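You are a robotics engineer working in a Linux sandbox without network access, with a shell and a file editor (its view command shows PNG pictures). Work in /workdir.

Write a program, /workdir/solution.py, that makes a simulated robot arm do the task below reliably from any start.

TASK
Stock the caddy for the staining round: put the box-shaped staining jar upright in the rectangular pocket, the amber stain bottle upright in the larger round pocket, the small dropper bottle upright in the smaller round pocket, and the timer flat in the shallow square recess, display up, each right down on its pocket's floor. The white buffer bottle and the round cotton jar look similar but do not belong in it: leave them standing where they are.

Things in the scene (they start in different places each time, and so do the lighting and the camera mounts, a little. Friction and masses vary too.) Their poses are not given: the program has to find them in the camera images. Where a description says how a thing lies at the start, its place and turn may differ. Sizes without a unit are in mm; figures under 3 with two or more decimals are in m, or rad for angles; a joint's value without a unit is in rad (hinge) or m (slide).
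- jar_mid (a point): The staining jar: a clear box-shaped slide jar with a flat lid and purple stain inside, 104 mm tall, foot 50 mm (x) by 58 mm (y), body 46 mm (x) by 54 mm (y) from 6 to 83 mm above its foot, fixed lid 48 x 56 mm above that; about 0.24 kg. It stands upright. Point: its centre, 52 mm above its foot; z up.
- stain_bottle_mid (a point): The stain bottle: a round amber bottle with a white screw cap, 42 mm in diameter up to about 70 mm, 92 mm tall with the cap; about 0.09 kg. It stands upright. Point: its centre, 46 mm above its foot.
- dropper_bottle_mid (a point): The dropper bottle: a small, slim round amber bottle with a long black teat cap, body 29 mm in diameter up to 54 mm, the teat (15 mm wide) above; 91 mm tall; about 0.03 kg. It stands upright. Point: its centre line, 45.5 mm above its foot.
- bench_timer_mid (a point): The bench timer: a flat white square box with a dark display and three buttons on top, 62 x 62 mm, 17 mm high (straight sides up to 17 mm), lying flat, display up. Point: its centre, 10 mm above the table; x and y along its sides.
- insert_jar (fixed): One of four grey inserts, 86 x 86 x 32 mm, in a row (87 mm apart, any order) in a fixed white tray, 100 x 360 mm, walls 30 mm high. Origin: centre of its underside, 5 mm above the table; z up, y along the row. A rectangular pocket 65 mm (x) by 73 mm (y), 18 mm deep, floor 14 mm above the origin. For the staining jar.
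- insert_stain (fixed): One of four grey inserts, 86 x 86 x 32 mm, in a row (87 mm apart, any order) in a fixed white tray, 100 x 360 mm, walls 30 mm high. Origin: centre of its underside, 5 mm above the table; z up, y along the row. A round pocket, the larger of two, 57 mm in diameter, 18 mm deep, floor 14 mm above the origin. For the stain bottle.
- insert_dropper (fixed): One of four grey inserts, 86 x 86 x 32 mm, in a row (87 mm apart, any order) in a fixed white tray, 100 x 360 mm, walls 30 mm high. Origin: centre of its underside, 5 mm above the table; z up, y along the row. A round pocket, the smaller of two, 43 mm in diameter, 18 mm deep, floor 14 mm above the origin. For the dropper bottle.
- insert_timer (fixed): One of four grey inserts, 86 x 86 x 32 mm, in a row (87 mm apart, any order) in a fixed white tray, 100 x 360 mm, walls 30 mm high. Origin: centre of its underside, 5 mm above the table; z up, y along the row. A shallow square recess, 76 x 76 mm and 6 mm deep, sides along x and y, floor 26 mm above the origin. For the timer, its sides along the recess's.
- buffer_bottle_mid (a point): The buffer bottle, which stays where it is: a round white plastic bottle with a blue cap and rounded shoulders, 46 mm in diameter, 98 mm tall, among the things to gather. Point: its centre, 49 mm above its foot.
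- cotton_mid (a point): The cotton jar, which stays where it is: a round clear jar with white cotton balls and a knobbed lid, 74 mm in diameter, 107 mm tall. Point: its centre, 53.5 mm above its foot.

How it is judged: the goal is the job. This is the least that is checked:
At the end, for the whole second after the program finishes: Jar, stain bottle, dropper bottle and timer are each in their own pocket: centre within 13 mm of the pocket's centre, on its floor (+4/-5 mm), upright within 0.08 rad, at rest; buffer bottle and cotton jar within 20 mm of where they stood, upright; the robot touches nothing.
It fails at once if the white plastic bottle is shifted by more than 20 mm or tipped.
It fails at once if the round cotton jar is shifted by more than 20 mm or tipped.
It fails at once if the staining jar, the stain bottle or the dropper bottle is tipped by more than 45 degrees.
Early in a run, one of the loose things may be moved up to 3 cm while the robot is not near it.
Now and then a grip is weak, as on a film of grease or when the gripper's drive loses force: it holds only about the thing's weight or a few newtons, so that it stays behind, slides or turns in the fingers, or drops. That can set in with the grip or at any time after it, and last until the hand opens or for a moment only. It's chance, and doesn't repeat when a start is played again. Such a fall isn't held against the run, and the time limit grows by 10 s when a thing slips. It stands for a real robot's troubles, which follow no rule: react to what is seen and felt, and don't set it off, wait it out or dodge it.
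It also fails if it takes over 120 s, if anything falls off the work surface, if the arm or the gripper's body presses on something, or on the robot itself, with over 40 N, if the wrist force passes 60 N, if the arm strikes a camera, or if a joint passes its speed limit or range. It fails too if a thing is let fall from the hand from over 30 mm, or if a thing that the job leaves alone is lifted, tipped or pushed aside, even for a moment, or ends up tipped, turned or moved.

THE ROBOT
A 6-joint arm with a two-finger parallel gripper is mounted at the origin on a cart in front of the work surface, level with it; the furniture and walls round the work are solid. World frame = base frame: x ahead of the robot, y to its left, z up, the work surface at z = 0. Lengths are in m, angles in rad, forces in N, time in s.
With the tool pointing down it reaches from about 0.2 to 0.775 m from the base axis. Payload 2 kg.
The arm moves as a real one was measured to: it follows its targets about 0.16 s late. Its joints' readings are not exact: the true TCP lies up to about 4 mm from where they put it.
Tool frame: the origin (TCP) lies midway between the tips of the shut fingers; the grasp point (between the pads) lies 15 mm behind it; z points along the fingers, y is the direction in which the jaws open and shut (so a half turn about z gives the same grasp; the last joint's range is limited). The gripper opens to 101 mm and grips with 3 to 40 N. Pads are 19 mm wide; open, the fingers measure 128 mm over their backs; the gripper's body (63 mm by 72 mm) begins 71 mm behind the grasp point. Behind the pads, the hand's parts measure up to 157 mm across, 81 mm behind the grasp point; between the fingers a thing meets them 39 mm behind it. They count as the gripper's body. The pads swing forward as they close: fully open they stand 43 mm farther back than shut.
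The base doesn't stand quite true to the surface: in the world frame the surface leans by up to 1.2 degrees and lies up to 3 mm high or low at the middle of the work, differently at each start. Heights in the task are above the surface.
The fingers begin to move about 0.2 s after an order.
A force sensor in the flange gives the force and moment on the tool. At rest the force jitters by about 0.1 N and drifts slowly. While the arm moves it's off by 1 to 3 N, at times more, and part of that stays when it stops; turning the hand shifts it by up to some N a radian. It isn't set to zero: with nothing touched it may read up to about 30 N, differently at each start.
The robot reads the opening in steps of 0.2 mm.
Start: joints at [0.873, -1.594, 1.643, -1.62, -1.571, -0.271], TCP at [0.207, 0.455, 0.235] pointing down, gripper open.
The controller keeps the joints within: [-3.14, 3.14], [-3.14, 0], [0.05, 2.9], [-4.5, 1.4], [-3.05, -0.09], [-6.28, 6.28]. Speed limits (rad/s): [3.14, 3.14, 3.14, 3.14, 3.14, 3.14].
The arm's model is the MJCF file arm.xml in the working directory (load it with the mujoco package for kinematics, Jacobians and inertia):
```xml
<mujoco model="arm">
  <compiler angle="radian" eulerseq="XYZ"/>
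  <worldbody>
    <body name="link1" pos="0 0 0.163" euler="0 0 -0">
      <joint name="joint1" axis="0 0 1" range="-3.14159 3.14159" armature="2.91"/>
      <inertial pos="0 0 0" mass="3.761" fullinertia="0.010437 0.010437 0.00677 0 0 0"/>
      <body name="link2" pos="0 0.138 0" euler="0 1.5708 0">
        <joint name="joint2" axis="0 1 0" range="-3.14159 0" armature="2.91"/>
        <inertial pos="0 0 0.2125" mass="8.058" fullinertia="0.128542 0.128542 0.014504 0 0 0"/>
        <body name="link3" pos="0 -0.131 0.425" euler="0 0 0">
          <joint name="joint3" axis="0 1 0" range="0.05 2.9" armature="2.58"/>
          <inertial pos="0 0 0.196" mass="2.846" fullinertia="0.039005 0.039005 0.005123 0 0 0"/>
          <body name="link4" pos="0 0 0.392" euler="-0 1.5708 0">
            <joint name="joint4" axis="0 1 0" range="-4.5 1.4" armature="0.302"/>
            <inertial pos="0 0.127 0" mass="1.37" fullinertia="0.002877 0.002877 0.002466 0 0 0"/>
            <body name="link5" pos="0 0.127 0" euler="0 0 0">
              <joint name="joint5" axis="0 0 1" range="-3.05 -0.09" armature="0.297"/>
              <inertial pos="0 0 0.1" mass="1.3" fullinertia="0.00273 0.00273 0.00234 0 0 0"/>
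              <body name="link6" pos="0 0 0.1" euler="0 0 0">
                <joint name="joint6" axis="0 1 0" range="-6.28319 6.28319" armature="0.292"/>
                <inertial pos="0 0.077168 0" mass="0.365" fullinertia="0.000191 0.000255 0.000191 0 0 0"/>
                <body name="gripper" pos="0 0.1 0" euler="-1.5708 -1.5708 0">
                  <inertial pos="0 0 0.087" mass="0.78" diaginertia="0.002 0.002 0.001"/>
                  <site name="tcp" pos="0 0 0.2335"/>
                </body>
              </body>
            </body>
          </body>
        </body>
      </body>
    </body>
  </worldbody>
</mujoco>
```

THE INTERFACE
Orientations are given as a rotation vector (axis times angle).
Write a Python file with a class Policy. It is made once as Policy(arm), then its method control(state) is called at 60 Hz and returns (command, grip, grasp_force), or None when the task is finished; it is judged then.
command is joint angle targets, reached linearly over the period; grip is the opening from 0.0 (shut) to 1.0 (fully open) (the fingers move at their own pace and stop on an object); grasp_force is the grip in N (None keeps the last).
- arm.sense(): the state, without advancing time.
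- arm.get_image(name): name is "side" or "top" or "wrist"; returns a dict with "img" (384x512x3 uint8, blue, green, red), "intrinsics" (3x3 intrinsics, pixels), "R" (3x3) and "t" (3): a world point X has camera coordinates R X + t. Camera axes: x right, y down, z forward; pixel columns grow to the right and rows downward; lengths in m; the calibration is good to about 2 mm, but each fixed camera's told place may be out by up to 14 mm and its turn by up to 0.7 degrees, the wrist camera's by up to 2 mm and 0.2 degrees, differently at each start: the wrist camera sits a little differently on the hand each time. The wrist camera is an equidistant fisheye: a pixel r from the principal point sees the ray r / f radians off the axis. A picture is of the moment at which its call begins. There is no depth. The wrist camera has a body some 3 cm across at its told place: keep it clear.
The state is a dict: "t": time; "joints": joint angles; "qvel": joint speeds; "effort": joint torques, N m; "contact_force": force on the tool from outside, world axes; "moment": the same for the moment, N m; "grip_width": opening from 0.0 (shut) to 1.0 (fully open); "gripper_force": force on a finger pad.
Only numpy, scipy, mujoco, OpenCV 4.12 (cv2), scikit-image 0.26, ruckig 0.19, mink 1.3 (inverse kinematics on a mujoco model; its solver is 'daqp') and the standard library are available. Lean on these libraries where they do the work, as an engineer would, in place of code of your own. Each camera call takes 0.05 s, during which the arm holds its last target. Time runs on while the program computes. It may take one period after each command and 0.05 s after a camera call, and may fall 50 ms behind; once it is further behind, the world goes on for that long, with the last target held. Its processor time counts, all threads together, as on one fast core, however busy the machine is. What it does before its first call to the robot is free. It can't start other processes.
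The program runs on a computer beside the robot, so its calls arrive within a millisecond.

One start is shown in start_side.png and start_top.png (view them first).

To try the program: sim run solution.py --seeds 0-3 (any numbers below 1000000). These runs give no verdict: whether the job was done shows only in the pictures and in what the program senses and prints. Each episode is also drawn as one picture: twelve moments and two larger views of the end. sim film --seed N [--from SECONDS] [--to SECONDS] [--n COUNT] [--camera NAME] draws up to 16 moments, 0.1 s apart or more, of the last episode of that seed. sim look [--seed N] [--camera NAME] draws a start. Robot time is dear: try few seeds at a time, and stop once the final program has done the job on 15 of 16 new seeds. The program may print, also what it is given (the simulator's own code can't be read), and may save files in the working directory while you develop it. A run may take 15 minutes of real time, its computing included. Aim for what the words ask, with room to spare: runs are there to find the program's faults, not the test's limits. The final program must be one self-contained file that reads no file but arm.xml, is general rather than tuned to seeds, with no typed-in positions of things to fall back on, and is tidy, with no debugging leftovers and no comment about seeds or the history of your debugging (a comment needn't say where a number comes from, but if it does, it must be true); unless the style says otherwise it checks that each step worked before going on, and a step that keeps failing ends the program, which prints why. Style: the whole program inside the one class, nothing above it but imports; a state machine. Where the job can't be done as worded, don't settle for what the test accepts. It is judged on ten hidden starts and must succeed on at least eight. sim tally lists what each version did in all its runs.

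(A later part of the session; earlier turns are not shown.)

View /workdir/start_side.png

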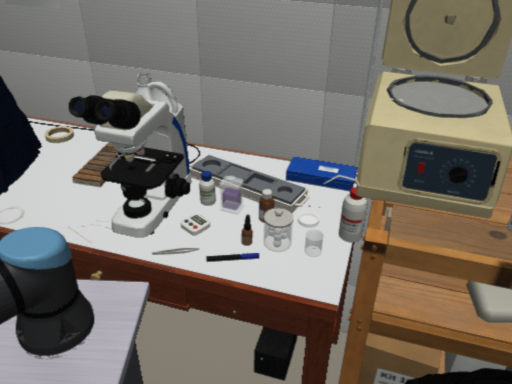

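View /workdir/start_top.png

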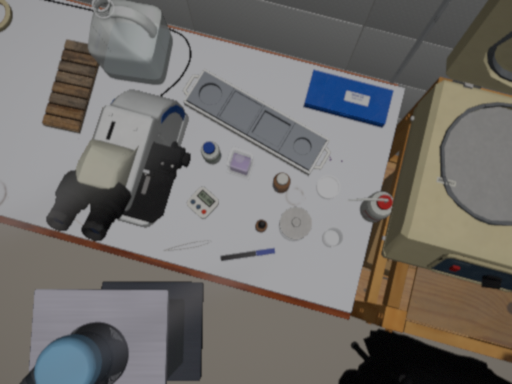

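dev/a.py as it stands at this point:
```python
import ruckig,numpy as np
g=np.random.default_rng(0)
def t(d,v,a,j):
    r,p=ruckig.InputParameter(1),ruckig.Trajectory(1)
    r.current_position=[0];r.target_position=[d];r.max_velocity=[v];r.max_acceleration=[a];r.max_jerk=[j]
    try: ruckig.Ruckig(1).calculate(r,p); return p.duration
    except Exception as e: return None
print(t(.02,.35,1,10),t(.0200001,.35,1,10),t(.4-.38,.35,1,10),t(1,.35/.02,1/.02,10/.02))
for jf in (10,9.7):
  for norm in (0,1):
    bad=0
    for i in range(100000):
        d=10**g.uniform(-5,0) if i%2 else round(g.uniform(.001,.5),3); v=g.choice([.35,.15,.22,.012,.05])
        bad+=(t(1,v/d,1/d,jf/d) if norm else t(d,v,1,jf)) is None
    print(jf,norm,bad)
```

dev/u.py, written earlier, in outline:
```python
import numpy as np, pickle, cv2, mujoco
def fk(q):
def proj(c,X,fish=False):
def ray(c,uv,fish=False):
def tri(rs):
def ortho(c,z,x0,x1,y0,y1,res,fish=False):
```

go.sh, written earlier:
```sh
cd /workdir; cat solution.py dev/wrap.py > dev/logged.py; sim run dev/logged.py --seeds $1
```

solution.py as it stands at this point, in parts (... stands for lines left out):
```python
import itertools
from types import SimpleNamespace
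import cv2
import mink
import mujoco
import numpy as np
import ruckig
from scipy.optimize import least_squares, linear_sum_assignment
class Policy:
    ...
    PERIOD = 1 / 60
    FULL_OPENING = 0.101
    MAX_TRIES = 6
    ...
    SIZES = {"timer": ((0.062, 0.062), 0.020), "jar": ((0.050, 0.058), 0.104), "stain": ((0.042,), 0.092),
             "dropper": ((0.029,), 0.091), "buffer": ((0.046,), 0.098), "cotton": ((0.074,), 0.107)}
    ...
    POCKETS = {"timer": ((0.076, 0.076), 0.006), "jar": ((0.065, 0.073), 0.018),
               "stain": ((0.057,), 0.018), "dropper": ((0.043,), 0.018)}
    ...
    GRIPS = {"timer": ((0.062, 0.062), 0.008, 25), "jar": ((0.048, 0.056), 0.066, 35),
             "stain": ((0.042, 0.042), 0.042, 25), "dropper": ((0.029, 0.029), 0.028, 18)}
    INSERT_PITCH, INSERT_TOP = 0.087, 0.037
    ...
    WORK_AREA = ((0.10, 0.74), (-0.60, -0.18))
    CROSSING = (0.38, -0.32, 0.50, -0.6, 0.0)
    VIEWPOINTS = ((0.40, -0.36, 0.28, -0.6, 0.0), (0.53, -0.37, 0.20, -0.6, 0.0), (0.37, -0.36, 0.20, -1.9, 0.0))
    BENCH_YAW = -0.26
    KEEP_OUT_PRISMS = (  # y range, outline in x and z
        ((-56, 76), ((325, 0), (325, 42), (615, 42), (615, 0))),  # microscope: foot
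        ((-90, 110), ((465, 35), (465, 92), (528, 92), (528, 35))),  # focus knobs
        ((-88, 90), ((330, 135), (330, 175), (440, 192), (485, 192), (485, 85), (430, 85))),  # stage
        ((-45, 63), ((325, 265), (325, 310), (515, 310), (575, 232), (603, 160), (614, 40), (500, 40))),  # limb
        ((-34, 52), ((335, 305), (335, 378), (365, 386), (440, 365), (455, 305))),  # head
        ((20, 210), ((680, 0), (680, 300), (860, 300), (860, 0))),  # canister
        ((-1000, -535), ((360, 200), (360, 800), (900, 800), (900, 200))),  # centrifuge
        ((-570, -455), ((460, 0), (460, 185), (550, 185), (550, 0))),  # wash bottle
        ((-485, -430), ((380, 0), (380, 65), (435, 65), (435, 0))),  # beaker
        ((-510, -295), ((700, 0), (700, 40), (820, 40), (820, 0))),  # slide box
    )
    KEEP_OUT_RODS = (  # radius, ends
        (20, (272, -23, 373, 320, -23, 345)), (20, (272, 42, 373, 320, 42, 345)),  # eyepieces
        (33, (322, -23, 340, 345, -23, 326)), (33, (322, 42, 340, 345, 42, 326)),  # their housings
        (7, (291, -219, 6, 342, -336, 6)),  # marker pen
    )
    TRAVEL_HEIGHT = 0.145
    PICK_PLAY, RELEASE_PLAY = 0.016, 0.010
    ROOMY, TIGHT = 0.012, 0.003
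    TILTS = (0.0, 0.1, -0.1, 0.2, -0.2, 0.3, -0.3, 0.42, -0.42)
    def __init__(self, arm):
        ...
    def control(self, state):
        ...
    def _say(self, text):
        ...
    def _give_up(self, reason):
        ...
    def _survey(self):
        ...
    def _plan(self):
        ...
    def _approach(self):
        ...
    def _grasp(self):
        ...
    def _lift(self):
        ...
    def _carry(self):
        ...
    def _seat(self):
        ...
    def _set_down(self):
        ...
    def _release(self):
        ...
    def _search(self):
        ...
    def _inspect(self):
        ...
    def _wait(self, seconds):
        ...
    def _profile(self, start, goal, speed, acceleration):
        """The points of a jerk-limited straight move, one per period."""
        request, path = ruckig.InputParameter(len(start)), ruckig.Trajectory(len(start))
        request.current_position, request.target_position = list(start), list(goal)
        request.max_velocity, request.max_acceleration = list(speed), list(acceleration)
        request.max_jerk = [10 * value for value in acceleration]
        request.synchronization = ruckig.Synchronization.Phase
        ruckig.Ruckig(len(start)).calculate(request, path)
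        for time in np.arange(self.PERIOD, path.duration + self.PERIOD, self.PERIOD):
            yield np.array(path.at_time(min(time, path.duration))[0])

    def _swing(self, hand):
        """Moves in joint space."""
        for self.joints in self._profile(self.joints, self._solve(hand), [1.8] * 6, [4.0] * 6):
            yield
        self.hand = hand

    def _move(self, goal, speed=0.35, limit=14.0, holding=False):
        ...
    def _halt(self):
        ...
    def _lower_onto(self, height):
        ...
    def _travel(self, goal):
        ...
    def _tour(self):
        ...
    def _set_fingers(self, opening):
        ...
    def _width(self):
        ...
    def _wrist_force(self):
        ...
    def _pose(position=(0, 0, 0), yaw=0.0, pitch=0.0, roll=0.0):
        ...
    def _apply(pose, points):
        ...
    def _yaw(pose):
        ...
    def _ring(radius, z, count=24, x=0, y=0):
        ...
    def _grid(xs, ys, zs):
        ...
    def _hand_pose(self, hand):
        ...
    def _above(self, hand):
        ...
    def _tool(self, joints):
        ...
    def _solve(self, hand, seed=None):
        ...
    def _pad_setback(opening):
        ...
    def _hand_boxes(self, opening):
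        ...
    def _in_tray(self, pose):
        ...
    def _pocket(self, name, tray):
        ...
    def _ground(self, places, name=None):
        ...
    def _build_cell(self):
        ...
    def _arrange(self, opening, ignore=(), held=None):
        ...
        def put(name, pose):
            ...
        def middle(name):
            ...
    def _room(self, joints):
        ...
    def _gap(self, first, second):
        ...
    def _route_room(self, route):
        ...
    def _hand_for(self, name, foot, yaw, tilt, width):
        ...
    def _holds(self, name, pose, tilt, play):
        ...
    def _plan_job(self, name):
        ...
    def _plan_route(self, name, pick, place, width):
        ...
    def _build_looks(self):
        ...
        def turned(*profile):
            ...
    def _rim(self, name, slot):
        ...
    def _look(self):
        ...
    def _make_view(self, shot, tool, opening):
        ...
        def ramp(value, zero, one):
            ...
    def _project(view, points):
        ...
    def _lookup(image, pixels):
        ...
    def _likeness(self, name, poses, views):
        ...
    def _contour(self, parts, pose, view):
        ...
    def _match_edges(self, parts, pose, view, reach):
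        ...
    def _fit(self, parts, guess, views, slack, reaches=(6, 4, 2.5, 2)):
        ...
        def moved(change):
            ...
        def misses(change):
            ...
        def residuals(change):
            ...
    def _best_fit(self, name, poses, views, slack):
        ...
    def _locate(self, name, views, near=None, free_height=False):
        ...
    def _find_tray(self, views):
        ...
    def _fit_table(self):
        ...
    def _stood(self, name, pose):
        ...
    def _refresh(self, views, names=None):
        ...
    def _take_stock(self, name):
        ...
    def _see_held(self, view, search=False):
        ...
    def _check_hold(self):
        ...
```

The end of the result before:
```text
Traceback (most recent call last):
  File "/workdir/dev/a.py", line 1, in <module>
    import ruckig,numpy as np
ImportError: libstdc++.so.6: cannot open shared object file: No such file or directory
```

```bash
cd /workdir; sed -i '1s/.*/import numpy as np,cv2,mujoco,ruckig/' dev/a.py; python dev/a.py
```

```text
0.4 0.40000066666592593 None 0.4
10 0 0
10 1 0
9.7 0 0
9.7 1 0
```

```bash
cd /workdir; python - <<'E'
s=open('solution.py').read()
a=s.index("        request, path = ruckig.Input"); b=s.index("    def _swing")
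s=s[:a]+'''        span = np.maximum(np.abs(goal - start), 1e-5)
        request, path = ruckig.InputParameter(1), ruckig.Trajectory(1)
        request.current_position, request.target_position = [0.0], [1.0]
        request.max_velocity, request.max_acceleration = [np.min(speed / span)], [np.min(acceleration / span)]
        request.max_jerk = [9.7 * request.max_acceleration[0]]
        ruckig.Ruckig(1).calculate(request, path)
        for time in np.arange(self.PERIOD, path.duration + self.PERIOD, self.PERIOD):
            yield start + (goal - start) * path.at_time(min(time, path.duration))[0][0]

'''+s[b:]
open('solution.py','w').write(s)
E
bash dev/go.sh 0-1
```

```text
seed 0: ran (53.33 s, 1.99 s of it while the program computed)
  peaks (forces smoothed over 0.04 s; joint_speed as a share of its limit): {'wrist_N': 9.04, 'joint_speed': 0.67}
  printed:
    tag 1d2d
       7.8 s  plan: stain, 12 mm of room
       8.9 s  approach: something has moved
       8.9 s  plan: stain, 12 mm of room
            held grasp [-0.2  0.3 -0.3] [ 0.003 -0.007 -0.001]
            held lift [ 0.1 -0.  -0.3] [ 0.002 -0.003 -0.001]
            held seat [ 0.4 -0.  -0.9] [ 0.002 -0.003 -0.001]
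      16.5 s  seat: contact 2.3 mm above the floor
      17.9 s  release: stain is in its pocket, 1.2 mm off centre
      18.0 s  plan: dropper, 12 mm of room
            held grasp [-0.1  0.7  1. ] [-0.008 -0.     0.001]
            held lift [-0.3  0.1  0.6] [-0.002 -0.     0.   ]
            held seat [-0.3 -0.1  0.7] [-0.  0.  0.]
      26.6 s  seat: no contact -5.0 mm above the floor
      28.1 s  release: dropper is in its pocket, 1.2 mm off centre
      28.1 s  plan: jar, 12 mm of room
            held grasp [ 0.4  0.6 -0.6] [ 0.001 -0.004  0.   ]
            held lift [ 0. -0. -0.] [-0.    -0.003  0.   ]
            held seat [-0.  -0.1  0.1] [-0.    -0.003  0.001]
      37.8 s  seat: contact 1.2 mm above the floor
      39.1 s  release: jar is in its pocket, 0.5 mm off centre
      39.2 s  plan: timer, 8 mm of room
            held grasp [-0.   1.5 -0.7] [ 0.002 -0.008  0.   ]
            held lift [0. 0. 0.] [ 0.    -0.005 -0.   ]
            held seat [0.  0.  0.3] [ 0.    -0.003  0.002]
      47.9 s  seat: contact -0.6 mm above the floor
      49.4 s  release: timer is in its pocket, 0.6 mm off centre
      52.0 s  inspect: timer is in its pocket, 0.1 mm off centre
      52.0 s  inspect: jar is in its pocket, 0.7 mm off centre
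      52.0 s  inspect: stain is in its pocket, 0.2 mm off centre
      52.0 s  inspect: dropper is in its pocket, 1.0 mm off centre
      52.0 s  inspect: the caddy is stocked
seed 1: ran (52.13 s, 1.93 s of it while the program computed)
  peaks (forces smoothed over 0.04 s; joint_speed as a share of its limit): {'wrist_N': 9.55, 'joint_speed': 0.7}
  printed:
    tag 22d8
       7.9 s  plan: jar, 12 mm of room
       9.0 s  approach: something has moved
       9.1 s  plan: jar, 12 mm of room
            held grasp [ 0.  -1.9 -0.6] [-0.    -0.003 -0.006]
            held lift [ 0.  -0.2 -0.3] [ 0.003 -0.003 -0.004]
            held seat [ 0.  -0.2 -0.1] [ 0.003 -0.003 -0.002]
      16.9 s  seat: contact 1.6 mm above the floor
      18.2 s  release: jar is in its pocket, 2.7 mm off centre
      18.3 s  plan: stain, 12 mm of room
            held grasp [ 0.9 -0.7 -1.7] [-0.009  0.006  0.001]
            held lift [ 0.4  0.1 -0.5] [-0.002  0.     0.001]
            held seat [ 0.4  0.  -0.5] [-0.002  0.     0.001]
      26.3 s  seat: contact 2.5 mm above the floor
      27.7 s  release: stain is in its pocket, 2.9 mm off centre
      27.8 s  plan: dropper, 12 mm of room
            held grasp [-1.1 -1.2  2.2] [-0.003 -0.007  0.001]
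            held lift [-1.  -0.1  1.6] [ 0.001 -0.005 -0.   ]
            held seat [-0.8 -0.1  1.4] [ 0.001 -0.005 -0.   ]
      37.0 s  seat: contact -2.6 mm above the floor
      38.5 s  release: dropper is in its pocket, 2.6 mm off centre
      38.5 s  plan: timer, 10 mm of room
            held lift [ 0.  -1.3 -0. ] [ 0.001 -0.001 -0.005]
            held seat [-0.  -1.3  0.1] [ 0.001 -0.002 -0.005]
      47.6 s  seat: contact -0.0 mm above the floor
      49.1 s  release: timer is in its pocket, 2.8 mm off centre
      50.8 s  inspect: timer is in its pocket, 0.7 mm off centre
      50.8 s  inspect: jar is in its pocket, 0.5 mm off centre
      50.8 s  inspect: stain is in its pocket, 1.4 mm off centre
      50.8 s  inspect: dropper is in its pocket, 1.2 mm off centre
      50.8 s  inspect: the caddy is stocked
seed 0 drawn, picture: /workdir/pics/film_23_0.png
seed 1 drawn, picture: /workdir/pics/film_23_1.png
2 run
```

View /workdir/pics/film_23_0.png

```bash
cd /workdir/dev; cat > rd.py <<'E'
from u import *
import sys,os
os.chdir('/workdir'); sys.path.insert(0,'/workdir')
import solution
def load(tag):
    f=open(f'/workdir/data/r_{tag}.pkl','rb'); st=[];pics=[]
    while 1:
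        try: a=pickle.load(f)
        except EOFError: break
        (st if a[0]=='st' else pics).append(a[1:])
    return st,pics
def trace(st,t0,t1,k=2):
    for s,state,hand,op,name in [x for x in st if t0<=x[0]['t']<=t1][::k]:
        p,R=fk(s['joints']); print('%.2f %-8s'%(s['t'],state),np.round(p*1000,1),'cmd z %.1f'%(hand[2]*1000),np.round(s['contact_force'],1),np.round(s['moment'],2),'w %.1f gf %.1f'%(s['grip_width']*101,s['gripper_force']))
def montage(pics,sel,out='m',k=1,cols=4):
    P=solution.Policy(None); ims=[]
    for t,state,shot,tool,op,things,job,tray,slots,table in pics:
        if not sel(t,state): continue
        im=cv2.resize(shot['img'],None,fx=k,fy=k,interpolation=cv2.INTER_CUBIC); v=P._make_view(shot,tool,op)
        cs,_=cv2.findContours(v.seen,cv2.RETR_LIST,cv2.CHAIN_APPROX_SIMPLE); cv2.drawContours(im,[np.int32(c*k) for c in cs],-1,(0,255,255),1)
        things=dict(things)
        if job and state in('grasp','lift','seat','carry','set_down'): things[job['name']]=tool@job['held']
        for n,T in things.items():
            for ch,pts,at,nr in P._contour(P.parts[n],T,v):
                for a in at: im[int((a[1]+.5)*k),int((a[0]+.5)*k)]=(0,255,0)
        cv2.putText(im,'%.1f %s'%(t,state),(5,15),0,.5,(0,0,255),1); ims.append(im)
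    while len(ims)%cols: ims.append(ims[0]*0)
    cv2.imwrite(f'/workdir/pics/{out}.png',np.vstack([np.hstack(ims[i:i+cols]) for i in range(0,len(ims),cols)]))
E
python -c "
from rd import *
st,p=load('22d8'); montage(p,lambda t,s:s in('approach','grasp','seat','release'))
trace(st,10,13.2,4); print(); trace(st,15.8,17.6,3);print(); trace(st,35.8,37.6,3); print(); trace(st,46.8,48.3,3)
for a in p[3:5]: print(a[0],{n:T[:3,3].round(4) for n,T in a[5].items()})
print({n:T[:3,3].round(4) for n,T in p[5][5].items()})
"
```

View /workdir/pics/m.png

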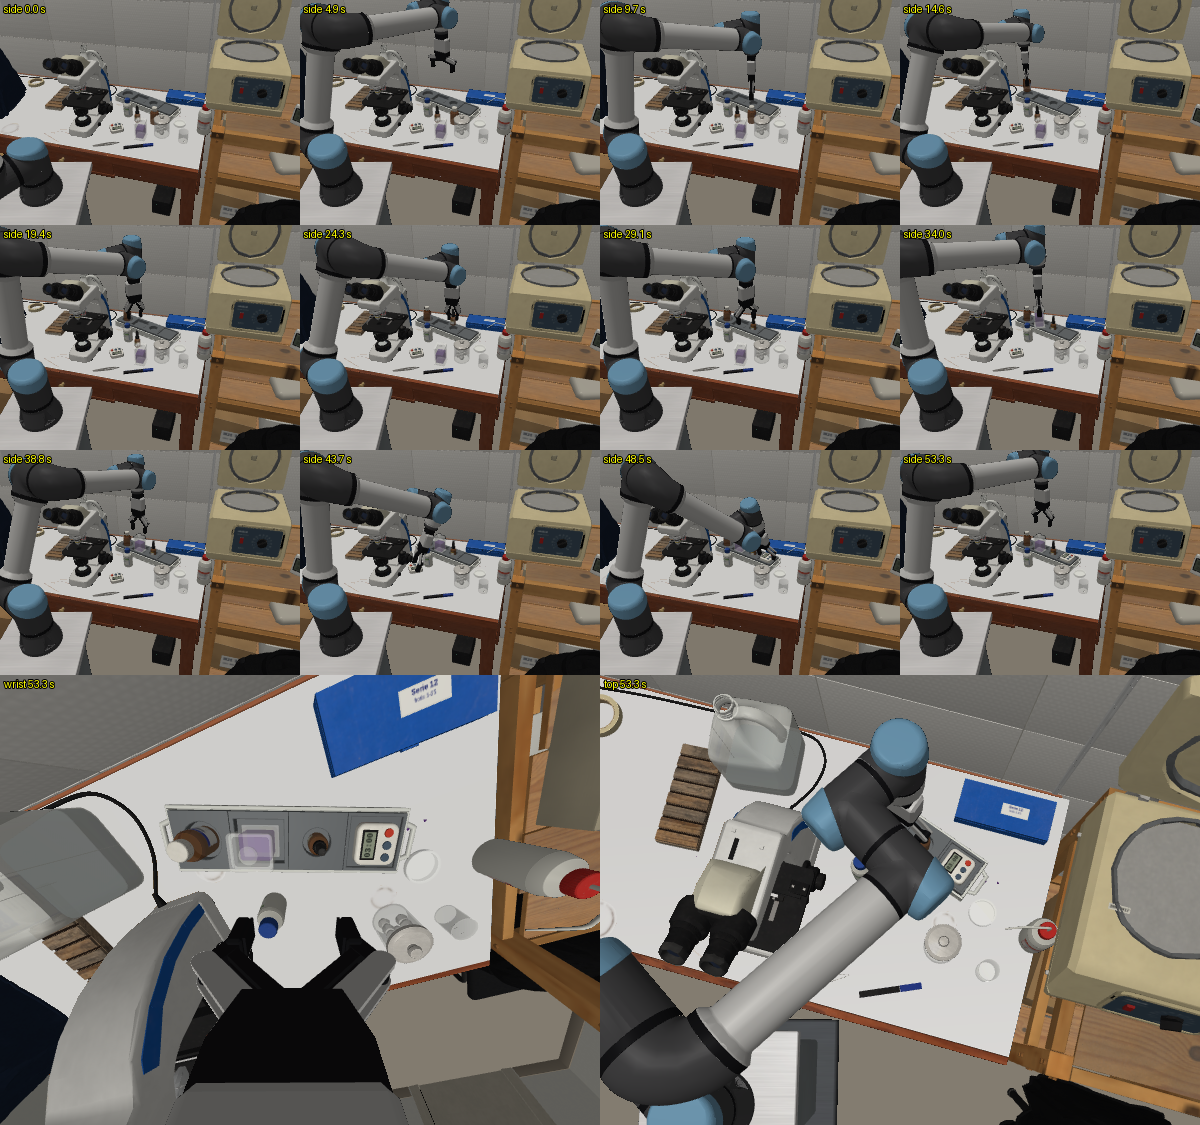

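```text
10.01 approach [ 423.9 -337.4  144.9] cmd z 145.0 [-1.1  5.4 -1.6] [-0.03  0.25 -0.08] w 72.0 gf 0.0
10.07 approach [ 423.2 -339.   144.9] cmd z 145.0 [-0.1  5.  -1.5] [ 0.01  0.23 -0.07] w 72.0 gf 0.0
10.14 approach [ 422.6 -340.7  145. ] cmd z 145.0 [ 0.6  4.2 -1.2] [ 0.03  0.22 -0.07] w 72.0 gf 0.0
10.21 approach [ 422.  -342.2  144.9] cmd z 145.0 [ 0.6  4.2 -1.2] [ 0.04  0.19 -0.07] w 72.0 gf 0.0
10.28 approach [ 421.4 -343.7  145. ] cmd z 145.0 [ 1.3  3.3 -1.6] [ 0.06  0.17 -0.06] w 72.0 gf 0.0
10.34 approach [ 421.  -344.9  145. ] cmd z 145.0 [ 2.1  3.4 -1.7] [ 0.06  0.14 -0.06] w 72.0 gf 0.0
10.41 approach [ 420.6 -345.9  145. ] cmd z 145.0 [ 1.8  3.4 -1.7] [ 0.06  0.14 -0.06] w 72.0 gf 0.0
10.47 approach [ 420.3 -346.6  145. ] cmd z 145.0 [ 2.3  3.3 -2. ] [ 0.07  0.12 -0.07] w 72.0 gf 0.0
10.54 approach [ 420.2 -347.1  145. ] cmd z 145.0 [ 1.8  3.  -2.2] [ 0.07  0.12 -0.06] w 72.0 gf 0.0
10.61 approach [ 420.1 -347.3  145. ] cmd z 145.0 [ 2.4  3.2 -2.2] [ 0.07  0.12 -0.07] w 72.0 gf 0.0
10.68 approach [ 420.  -347.4  145. ] cmd z 145.0 [ 2.   2.9 -2. ] [ 0.07  0.12 -0.06] w 72.0 gf 0.0
10.74 approach [ 420.  -347.5  145. ] cmd z 145.0 [ 2.5  2.9 -1.9] [ 0.07  0.12 -0.06] w 72.0 gf 0.0
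10.81 approach [ 420.  -347.5  145. ] cmd z 145.0 [ 1.9  2.8 -2. ] [ 0.07  0.12 -0.07] w 72.0 gf 0.0
10.93 grasp    [ 420.  -347.5  145. ] cmd z 145.0 [ 2.2  2.8 -1.9] [ 0.07  0.12 -0.06] w 72.0 gf 0.0
10.99 grasp    [ 419.9 -347.5  145. ] cmd z 145.0 [ 2.7  2.8 -2.2] [ 0.06  0.11 -0.07] w 72.0 gf 0.0
11.06 grasp    [ 419.6 -347.5  145. ] cmd z 145.0 [ 2.2  2.9 -2. ] [ 0.07  0.1  -0.06] w 72.0 gf 0.0
11.12 grasp    [ 418.9 -347.4  145. ] cmd z 145.0 [ 2.4  3.  -2.1] [ 0.06  0.13 -0.06] w 72.0 gf 0.0
11.19 grasp    [ 418.4 -347.3  145. ] cmd z 145.0 [ 2.1  3.  -1.8] [ 0.07  0.13 -0.07] w 72.0 gf 0.0
11.26 grasp    [ 418.2 -347.3  145. ] cmd z 144.1 [ 2.3  2.8 -1.8] [ 0.07  0.13 -0.06] w 72.0 gf 0.0
11.32 grasp    [ 418.1 -347.3  144.9] cmd z 139.7 [ 2.5  2.6 -1.7] [ 0.07  0.12 -0.05] w 72.0 gf 0.0
11.39 grasp    [ 418.1 -347.4  143.7] cmd z 131.4 [ 2.6  2.7 -1.4] [ 0.06  0.11 -0.06] w 72.0 gf 0.0
11.46 grasp    [ 418.2 -347.5  140. ] cmd z 121.5 [ 2.1  2.7 -0.8] [ 0.07  0.12 -0.05] w 72.0 gf 0.0
11.53 grasp    [ 418.2 -347.5  133.5] cmd z 111.5 [ 2.   2.3 -1.6] [ 0.07  0.12 -0.06] w 72.0 gf 0.0
11.59 grasp    [ 418.2 -347.5  125.1] cmd z 101.5 [ 1.2  2.7 -1.4] [ 0.07  0.13 -0.06] w 72.0 gf 0.0
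11.66 grasp    [ 418.1 -347.5  115.8] cmd z 91.5 [ 1.7  2.1 -1.4] [ 0.07  0.13 -0.06] w 72.0 gf 0.0
11.72 grasp    [ 418.1 -347.5  106.1] cmd z 81.5 [ 1.8  2.1 -1.4] [ 0.07  0.12 -0.06] w 72.0 gf 0.0
11.79 grasp    [ 418.1 -347.5   96.2] cmd z 71.7 [ 2.2  2.8 -1.6] [ 0.08  0.12 -0.05] w 72.0 gf 0.0
11.86 grasp    [ 418.1 -347.5   86.3] cmd z 64.3 [ 1.6  2.8 -1.2] [ 0.07  0.12 -0.06] w 72.0 gf 0.0
11.93 grasp    [ 418.1 -347.4   76.9] cmd z 61.1 [ 2.2  2.6 -1.6] [ 0.08  0.12 -0.06] w 72.0 gf 0.0
11.99 grasp    [ 418.  -347.2   69.3] cmd z 60.6 [ 2.6  2.  -2.4] [ 0.07  0.14 -0.05] w 72.0 gf 0.0
12.06 grasp    [ 417.9 -347.2   64.7] cmd z 60.6 [ 2.   2.9 -1.8] [ 0.08  0.14 -0.05] w 72.0 gf 0.0
12.12 grasp    [ 417.9 -347.2   62.4] cmd z 60.6 [ 2.4  2.6 -2.2] [ 0.08  0.14 -0.06] w 72.0 gf 0.0
12.19 grasp    [ 418.  -347.2   61.3] cmd z 60.6 [ 1.9  2.9 -1.6] [ 0.06  0.13 -0.06] w 72.0 gf 0.0
12.26 grasp    [ 418.  -347.2   60.9] cmd z 60.6 [ 1.9  3.1 -1.4] [ 0.08  0.13 -0.06] w 72.0 gf 0.0
12.32 grasp    [ 418.  -347.3   60.8] cmd z 60.6 [ 2.2  2.9 -1.6] [ 0.07  0.13 -0.05] w 72.0 gf 0.0
12.39 grasp    [ 418.  -347.3   60.7] cmd z 60.6 [ 2.3  2.6 -1.7] [ 0.08  0.13 -0.06] w 72.0 gf 0.0
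12.46 grasp    [ 418.  -347.3   60.7] cmd z 60.6 [ 1.8  2.5 -1.8] [ 0.06  0.12 -0.05] w 67.0 gf 0.0
12.53 grasp    [ 418.1 -347.2   60.7] cmd z 60.6 [ 3.1  4.2 -0.6] [ 0.48 -0.18 -0.01] w 58.5 gf 0.6
12.59 grasp    [ 418.2 -347.5   61.1] cmd z 60.6 [1.5 4.2 2.7] [ 0.34  0.12 -0.03] w 54.4 gf 35.7
12.66 grasp    [ 418.2 -347.5   61. ] cmd z 60.6 [1.2 3.2 3.1] [ 0.16  0.04 -0.04] w 54.4 gf 35.8
12.78 lift     [ 418.2 -347.5   61. ] cmd z 60.8 [1.7 3.4 3. ] [ 0.17  0.04 -0.04] w 54.4 gf 35.8
12.84 lift     [ 418.2 -347.5   61.1] cmd z 63.2 [2.2 3.  1.7] [ 0.03 -0.06 -0.05] w 54.4 gf 35.7
12.91 lift     [ 418.  -347.3   61.3] cmd z 69.7 [ 1.9  2.9 -5.2] [ 0.12  0.23 -0.06] w 54.4 gf 36.6
12.97 lift     [ 417.7 -346.9   63.2] cmd z 79.2 [ 2.3  2.7 -5.4] [ 0.13  0.23 -0.05] w 54.4 gf 36.6
13.04 lift     [ 417.7 -346.9   68.2] cmd z 89.2 [ 1.7  2.9 -5.1] [ 0.12  0.22 -0.05] w 54.4 gf 36.6
13.11 lift     [ 417.8 -347.    75.8] cmd z 99.2 [ 1.8  3.5 -4.9] [ 0.11  0.21 -0.05] w 54.4 gf 36.6
13.18 lift     [ 417.9 -347.1   84.7] cmd z 108.7 [ 1.8  3.4 -4.7] [ 0.11  0.21 -0.05] w 54.4 gf 36.6

15.81 seat     [ 508.9 -477.2  104.2] cmd z 102.0 [ 1.7  3.5 -4.4] [ 0.1   0.22 -0.05] w 54.4 gf 36.6
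15.86 seat     [ 508.9 -477.3  103.9] cmd z 99.6 [ 1.1  3.3 -4.2] [ 0.09  0.22 -0.05] w 54.4 gf 36.6
15.91 seat     [ 508.9 -477.3  103. ] cmd z 97.1 [ 1.4  3.6 -4.3] [ 0.09  0.21 -0.06] w 54.4 gf 36.6
15.96 seat     [ 508.9 -477.4  101.4] cmd z 94.6 [ 1.2  3.  -3.9] [ 0.1   0.22 -0.05] w 54.4 gf 36.6
16.01 seat     [ 508.9 -477.3   99.4] cmd z 92.1 [ 1.5  2.5 -4.1] [ 0.1   0.23 -0.06] w 54.4 gf 36.6
16.06 seat     [ 508.9 -477.3   97.1] cmd z 89.6 [ 1.5  2.4 -4.8] [ 0.11  0.23 -0.06] w 54.4 gf 36.6
16.11 seat     [ 508.9 -477.3   94.8] cmd z 87.1 [ 1.3  2.1 -4.4] [ 0.1   0.22 -0.05] w 54.4 gf 36.6
16.16 seat     [ 508.9 -477.3   92.4] cmd z 84.7 [ 1.6  3.3 -4.6] [ 0.1   0.22 -0.05] w 54.4 gf 36.6
16.21 seat     [ 508.9 -477.3   89.9] cmd z 83.5 [ 1.4  2.9 -4.6] [ 0.1   0.23 -0.06] w 54.4 gf 36.6
16.26 seat     [ 508.9 -477.3   87.6] cmd z 83.3 [ 1.7  3.2 -4.5] [ 0.1   0.23 -0.06] w 54.4 gf 36.6
16.31 seat     [ 508.8 -477.3   85.7] cmd z 83.3 [ 1.7  3.4 -4.8] [ 0.11  0.23 -0.06] w 54.4 gf 36.6
16.36 seat     [ 508.8 -477.2   84.4] cmd z 83.3 [ 1.6  3.  -4.9] [ 0.11  0.23 -0.05] w 54.4 gf 36.6
16.41 seat     [ 508.8 -477.2   83.7] cmd z 83.3 [ 1.5  2.8 -4.3] [ 0.1   0.23 -0.05] w 54.4 gf 36.6
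16.46 seat     [ 508.8 -477.2   83.3] cmd z 83.3 [ 1.6  2.7 -4.6] [ 0.1   0.23 -0.06] w 54.4 gf 36.6
16.51 seat     [ 508.8 -477.2   83.1] cmd z 83.1 [ 1.6  2.7 -4.5] [ 0.1   0.23 -0.05] w 54.4 gf 36.6
16.56 seat     [ 508.9 -477.3   83. ] cmd z 82.5 [ 1.6  2.9 -4.9] [ 0.09  0.23 -0.05] w 54.4 gf 36.6
16.61 seat     [ 508.9 -477.3   82.9] cmd z 81.9 [ 1.6  3.  -4.3] [ 0.09  0.22 -0.05] w 54.4 gf 36.6
16.66 seat     [ 508.9 -477.3   82.6] cmd z 81.3 [ 1.7  3.2 -4.4] [ 0.1   0.23 -0.05] w 54.4 gf 36.6
16.71 seat     [ 508.9 -477.3   82.2] cmd z 80.7 [ 1.6  3.1 -4.5] [ 0.1   0.22 -0.06] w 54.4 gf 36.6
16.76 seat     [ 508.9 -477.3   81.7] cmd z 80.1 [ 1.5  2.9 -4.4] [ 0.09  0.22 -0.05] w 54.4 gf 36.6
16.81 seat     [ 508.9 -477.3   81.1] cmd z 79.5 [ 1.4  3.2 -4.3] [ 0.1   0.23 -0.06] w 54.4 gf 36.6
16.86 seat     [ 508.9 -477.3   80.5] cmd z 78.9 [ 1.6  3.2 -4.5] [ 0.1   0.22 -0.06] w 54.4 gf 36.6
16.91 release  [ 508.9 -477.3   79.9] cmd z 79.9 [ 0.2  3.8 -0.2] [ 0.33  0.5  -0.05] w 54.4 gf 37.1
16.96 release  [ 509.  -477.5   79.8] cmd z 79.9 [0.9 3.8 3.1] [ 0.39  0.24 -0.03] w 54.4 gf 37.2
17.01 release  [ 509.  -477.5   79.8] cmd z 79.9 [ 1.6  2.8 -0.2] [ 0.07  0.04 -0.05] w 54.4 gf 36.9
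17.06 release  [ 509.  -477.4   79.9] cmd z 79.9 [ 1.9  2.3 -1.1] [-0.04 -0.01 -0.06] w 54.4 gf 36.8
17.11 release  [ 509.  -477.4   79.9] cmd z 79.9 [ 1.8  2.5 -1.6] [-0.03  0.02 -0.06] w 54.4 gf 36.8
17.16 release  [ 508.9 -477.3   79.8] cmd z 79.9 [ 1.6  3.1 -1.2] [ 0.07  0.15 -0.05] w 59.5 gf 0.0
17.21 release  [ 508.9 -477.3   79.9] cmd z 79.9 [ 1.3  3.4 -1.4] [ 0.06  0.13 -0.05] w 64.0 gf 0.0
17.26 release  [ 508.9 -477.3   79.9] cmd z 79.9 [ 1.3  2.9 -1.7] [ 0.07  0.13 -0.05] w 64.4 gf 0.0
17.31 release  [ 508.9 -477.3   79.9] cmd z 79.9 [ 1.6  3.4 -1.8] [ 0.07  0.13 -0.06] w 64.4 gf 0.0
17.36 release  [ 508.9 -477.3   79.9] cmd z 79.9 [ 1.8  3.1 -1.3] [ 0.06  0.13 -0.06] w 64.4 gf 0.0
17.41 release  [ 508.9 -477.3   79.9] cmd z 80.4 [ 1.3  3.2 -2. ] [ 0.06  0.13 -0.06] w 64.4 gf 0.0
17.46 release  [ 508.9 -477.3   79.9] cmd z 82.5 [ 1.7  3.  -1.5] [ 0.07  0.13 -0.06] w 64.4 gf 0.0
17.51 release  [ 508.8 -477.2   80.2] cmd z 87.0 [ 1.6  3.1 -2.5] [ 0.07  0.13 -0.05] w 64.4 gf 0.0
17.56 release  [ 508.8 -477.1   81.2] cmd z 94.0 [ 1.4  3.3 -2.6] [ 0.06  0.14 -0.06] w 64.4 gf 0.0

35.80 seat     [ 546.9 -401.4   70.4] cmd z 62.5 [-4.5  5.  -1.4] [-0.21  0.32 -0.09] w 27.2 gf 16.2
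35.85 seat     [ 546.9 -401.4   68. ] cmd z 60.0 [-4.2  5.2 -1.9] [-0.21  0.32 -0.09] w 27.2 gf 16.2
35.90 seat     [ 546.9 -401.4   65.6] cmd z 57.6 [-4.6  4.9 -1.2] [-0.22  0.31 -0.08] w 27.2 gf 16.2
35.95 seat     [ 546.9 -401.4   63.2] cmd z 56.4 [-4.7  4.4 -1.1] [-0.22  0.32 -0.09] w 27.2 gf 16.2
36.00 seat     [ 546.9 -401.4   60.8] cmd z 56.2 [-4.7  4.5 -1.7] [-0.23  0.32 -0.09] w 27.2 gf 16.2
36.05 seat     [ 546.9 -401.4   58.9] cmd z 56.2 [-4.5  4.6 -1.9] [-0.22  0.34 -0.08] w 27.2 gf 16.2
36.10 seat     [ 546.8 -401.3   57.6] cmd z 56.2 [-4.6  4.9 -2. ] [-0.22  0.32 -0.09] w 27.2 gf 16.2
36.15 seat     [ 546.8 -401.3   56.9] cmd z 56.2 [-4.6  4.7 -2.2] [-0.22  0.32 -0.09] w 27.2 gf 16.2
36.20 seat     [ 546.9 -401.3   56.5] cmd z 56.2 [-4.9  4.6 -1.9] [-0.22  0.32 -0.09] w 27.2 gf 16.2
36.25 seat     [ 546.9 -401.4   56.4] cmd z 56.0 [-4.7  4.7 -1.9] [-0.22  0.31 -0.09] w 27.2 gf 16.2
36.30 seat     [ 546.9 -401.4   56.3] cmd z 55.4 [-5.   4.9 -1.7] [-0.22  0.32 -0.09] w 27.2 gf 16.2
36.35 seat     [ 546.9 -401.4   56.1] cmd z 54.8 [-4.7  4.7 -1.6] [-0.22  0.31 -0.09] w 27.2 gf 16.2
36.40 seat     [ 546.9 -401.4   55.8] cmd z 54.2 [-4.6  4.5 -1.5] [-0.22  0.31 -0.09] w 27.2 gf 16.2
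36.45 seat     [ 546.9 -401.4   55.4] cmd z 53.6 [-4.8  4.6 -1.4] [-0.22  0.32 -0.09] w 27.2 gf 16.2
36.50 seat     [ 546.9 -401.4   54.9] cmd z 53.0 [-4.4  4.7 -1.9] [-0.21  0.32 -0.09] w 27.2 gf 16.2
36.55 seat     [ 546.9 -401.4   54.3] cmd z 52.4 [-4.7  4.7 -2. ] [-0.22  0.31 -0.08] w 27.2 gf 16.2
36.60 seat     [ 546.9 -401.4   53.8] cmd z 51.8 [-4.5  4.4 -1.8] [-0.22  0.31 -0.08] w 27.2 gf 16.2
36.65 seat     [ 546.9 -401.4   53.2] cmd z 51.2 [-4.4  4.8 -1.9] [-0.22  0.31 -0.09] w 27.2 gf 16.2
36.70 seat     [ 546.9 -401.4   52.6] cmd z 50.6 [-4.6  4.6 -1.4] [-0.22  0.32 -0.08] w 27.2 gf 16.2
36.75 seat     [ 546.9 -401.4   52. ] cmd z 50.0 [-4.3  4.4 -1.4] [-0.21  0.32 -0.08] w 27.2 gf 16.2
36.80 seat     [ 546.9 -401.4   51.4] cmd z 49.4 [-4.7  4.5 -1.8] [-0.22  0.32 -0.09] w 27.2 gf 16.2
36.85 seat     [ 546.9 -401.4   50.8] cmd z 48.8 [-4.2  4.7 -1.6] [-0.22  0.32 -0.08] w 27.2 gf 16.2
36.90 seat     [ 546.9 -401.4   50.2] cmd z 48.2 [-4.7  4.2 -1.7] [-0.22  0.32 -0.09] w 27.2 gf 16.2
36.95 seat     [ 546.9 -401.4   49.6] cmd z 47.6 [-4.3  4.  -1.6] [-0.22  0.32 -0.08] w 27.2 gf 16.2
37.00 seat     [ 546.9 -401.4   49. ] cmd z 47.0 [-4.6  4.2 -1.6] [-0.23  0.32 -0.08] w 27.2 gf 16.2
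37.05 release  [ 547.  -401.4   48.5] cmd z 48.6 [-5.7  6.5  6.1] [0.82 0.37 0.09] w 27.2 gf 16.8
37.10 release  [ 547.2 -401.4   48.5] cmd z 48.6 [-5.6  6.5  6.8] [0.8  0.37 0.08] w 27.2 gf 16.9
37.15 release  [ 547.1 -401.4   48.6] cmd z 48.6 [-4.8  5.5  2.6] [ 0.28  0.31 -0.01] w 27.2 gf 16.6
37.20 release  [ 547.1 -401.4   48.6] cmd z 48.6 [-4.2  4.8  0.7] [ 0.01  0.25 -0.05] w 27.2 gf 16.4
37.25 release  [ 547.  -401.4   48.6] cmd z 48.6 [-4.3  4.8 -1.3] [-0.2   0.31 -0.09] w 28.4 gf 1.7
37.30 release  [ 546.9 -401.4   48.5] cmd z 48.6 [-4.6  4.5 -1.2] [-0.2   0.3  -0.08] w 34.3 gf 0.0
37.35 release  [ 546.9 -401.4   48.6] cmd z 48.6 [-4.1  4.4 -1. ] [-0.2   0.3  -0.09] w 37.2 gf 0.0
37.40 release  [ 546.9 -401.4   48.6] cmd z 48.6 [-4.1  4.4 -1.1] [-0.21  0.29 -0.08] w 37.4 gf 0.0
37.45 release  [ 546.9 -401.4   48.6] cmd z 48.6 [-4.4  4.4 -1.3] [-0.2   0.29 -0.08] w 37.4 gf 0.0
37.50 release  [ 546.9 -401.4   48.6] cmd z 48.6 [-4.3  4.7 -1.2] [-0.2   0.29 -0.08] w 37.4 gf 0.0
37.55 release  [ 546.9 -401.4   48.6] cmd z 49.5 [-4.3  4.6 -1.1] [-0.2   0.29 -0.08] w 37.4 gf 0.0
37.60 release  [ 546.9 -401.4   48.6] cmd z 52.4 [-4.1  4.6 -1.4] [-0.21  0.3  -0.09] w 37.4 gf 0.0

46.80 seat     [ 630.8 -244.3   38.6] cmd z 35.4 [-5.7  3.3 -2. ] [-0.32  0.23 -0.09] w 61.1 gf 27.3
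46.85 seat     [ 630.7 -244.3   37.2] cmd z 35.4 [-6.1  3.6 -2.3] [-0.33  0.23 -0.1 ] w 61.1 gf 27.3
46.90 seat     [ 630.7 -244.3   36.3] cmd z 35.4 [-5.8  3.9 -2.4] [-0.33  0.23 -0.1 ] w 61.1 gf 27.3
46.95 seat     [ 630.7 -244.3   35.8] cmd z 35.4 [-6.2  3.9 -2.3] [-0.33  0.22 -0.1 ] w 61.1 gf 27.3
47.00 seat     [ 630.7 -244.3   35.5] cmd z 35.4 [-6.   3.8 -1.6] [-0.33  0.23 -0.1 ] w 61.1 gf 27.3
47.05 seat     [ 630.7 -244.3   35.4] cmd z 35.0 [-6.1  3.4 -1.9] [-0.33  0.23 -0.1 ] w 61.1 gf 27.3
47.10 seat     [ 630.8 -244.3   35.3] cmd z 34.4 [-6.   3.7 -1.9] [-0.32  0.23 -0.09] w 61.1 gf 27.3
47.15 seat     [ 630.8 -244.3   35.2] cmd z 33.8 [-6.   3.4 -2. ] [-0.32  0.22 -0.1 ] w 61.1 gf 27.3
47.20 seat     [ 630.8 -244.4   34.8] cmd z 33.2 [-6.4  3.3 -1.7] [-0.32  0.22 -0.1 ] w 61.1 gf 27.3
47.25 seat     [ 630.8 -244.4   34.4] cmd z 32.6 [-6.2  4.  -1.9] [-0.32  0.23 -0.1 ] w 61.1 gf 27.3
47.30 seat     [ 630.8 -244.3   33.8] cmd z 32.0 [-6.5  3.2 -2.2] [-0.33  0.22 -0.1 ] w 61.1 gf 27.3
47.35 seat     [ 630.8 -244.3   33.3] cmd z 31.4 [-6.5  3.4 -1.6] [-0.32  0.23 -0.09] w 61.1 gf 27.3
47.40 seat     [ 630.8 -244.4   32.7] cmd z 30.8 [-6.2  3.4 -1.8] [-0.33  0.23 -0.1 ] w 61.1 gf 27.3
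47.45 seat     [ 630.8 -244.3   32.1] cmd z 30.2 [-6.5  3.4 -1.6] [-0.32  0.23 -0.11] w 61.1 gf 27.3
47.50 seat     [ 630.8 -244.4   31.5] cmd z 29.6 [-6.   3.3 -1.4] [-0.32  0.23 -0.1 ] w 61.1 gf 27.3
47.55 seat     [ 630.8 -244.3   30.9] cmd z 29.0 [-6.1  3.3 -1.7] [-0.32  0.22 -0.1 ] w 61.1 gf 27.3
47.60 release  [ 630.8 -244.4   30.3] cmd z 30.3 [-8.4  3.9  6. ] [0.4  0.93 0.06] w 61.1 gf 27.9
47.65 release  [ 630.9 -244.4   30.3] cmd z 30.3 [-9.5  4.5 10.4] [0.93 1.33 0.15] w 61.1 gf 28.3
47.70 release  [ 630.9 -244.4   30.4] cmd z 30.3 [-8.1  4.3  5. ] [0.45 0.82 0.05] w 61.1 gf 27.9
47.75 release  [ 630.9 -244.4   30.4] cmd z 30.3 [-6.7  3.6  2.3] [ 0.14  0.47 -0.03] w 61.1 gf 27.7
47.80 release  [ 630.9 -244.4   30.5] cmd z 30.3 [-6.1  3.6  1.3] [-0.01  0.28 -0.09] w 61.1 gf 27.6
47.85 release  [ 630.8 -244.4   30.4] cmd z 30.3 [-6.   3.5 -0.8] [-0.27  0.22 -0.09] w 66.2 gf 0.0
47.90 release  [ 630.8 -244.4   30.3] cmd z 30.3 [-6.1  3.3 -0.9] [-0.29  0.2  -0.09] w 70.7 gf 0.0
47.95 release  [ 630.8 -244.4   30.3] cmd z 30.3 [-6.2  3.7 -1.1] [-0.29  0.21 -0.1 ] w 71.1 gf 0.0
48.00 release  [ 630.8 -244.4   30.3] cmd z 30.3 [-6.   3.4 -0.8] [-0.29  0.21 -0.09] w 71.1 gf 0.0
48.05 release  [ 630.8 -244.4   30.3] cmd z 30.4 [-5.9  3.2 -0.9] [-0.29  0.2  -0.1 ] w 71.1 gf 0.0
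48.10 release  [ 630.8 -244.4   30.3] cmd z 30.8 [-6.3  3.7 -1. ] [-0.29  0.2  -0.1 ] w 71.1 gf 0.0
48.15 release  [ 630.8 -244.4   30.4] cmd z 32.9 [-5.9  3.3 -1.1] [-0.29  0.2  -0.1 ] w 71.1 gf 0.0
48.20 release  [ 630.7 -244.3   30.6] cmd z 37.4 [-5.5  3.3 -1.5] [-0.29  0.2  -0.09] w 71.1 gf 0.0
48.25 release  [ 630.7 -244.3   31.6] cmd z 44.4 [-6.3  3.4 -1.8] [-0.3   0.21 -0.1 ] w 71.1 gf 0.0
48.30 release  [ 630.6 -244.2   34.1] cmd z 53.9 [-6.1  3.6 -2.6] [-0.3   0.21 -0.09] w 71.1 gf 0.0
8.9833 {'timer': array([ 0.404 , -0.4294,  0.0038]), 'jar': array([ 0.4277, -0.3271,  0.003 ]), 'stain': array([ 0.3403, -0.3507,  0.0042]), 'dropper': array([ 0.3721, -0.2252,  0.0032]), 'buffer': array([ 0.4808, -0.2643,  0.002 ]), 'cotton': array([ 0.3061, -0.4551,  0.0052])}
10.8417 {'timer': array([ 0.4047, -0.4303,  0.0038]), 'jar': array([ 0.4192, -0.347 ,  0.0032]), 'stain': array([ 0.3409, -0.3515,  0.0043]), 'dropper': array([ 0.3726, -0.2272,  0.0033]), 'buffer': array([ 0.4805, -0.2664,  0.002 ]), 'cotton': array([ 0.3061, -0.4551,  0.0052])}
{'timer': array([ 0.4028, -0.4312,  0.0038]), 'jar': array([ 0.4172, -0.3468,  0.0032]), 'stain': array([ 0.3389, -0.3525,  0.0043]), 'dropper': array([ 0.3705, -0.2271,  0.0033]), 'buffer': array([ 0.4786, -0.2664,  0.0021]), 'cotton': array([ 0.3043, -0.4543,  0.0052])}
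```

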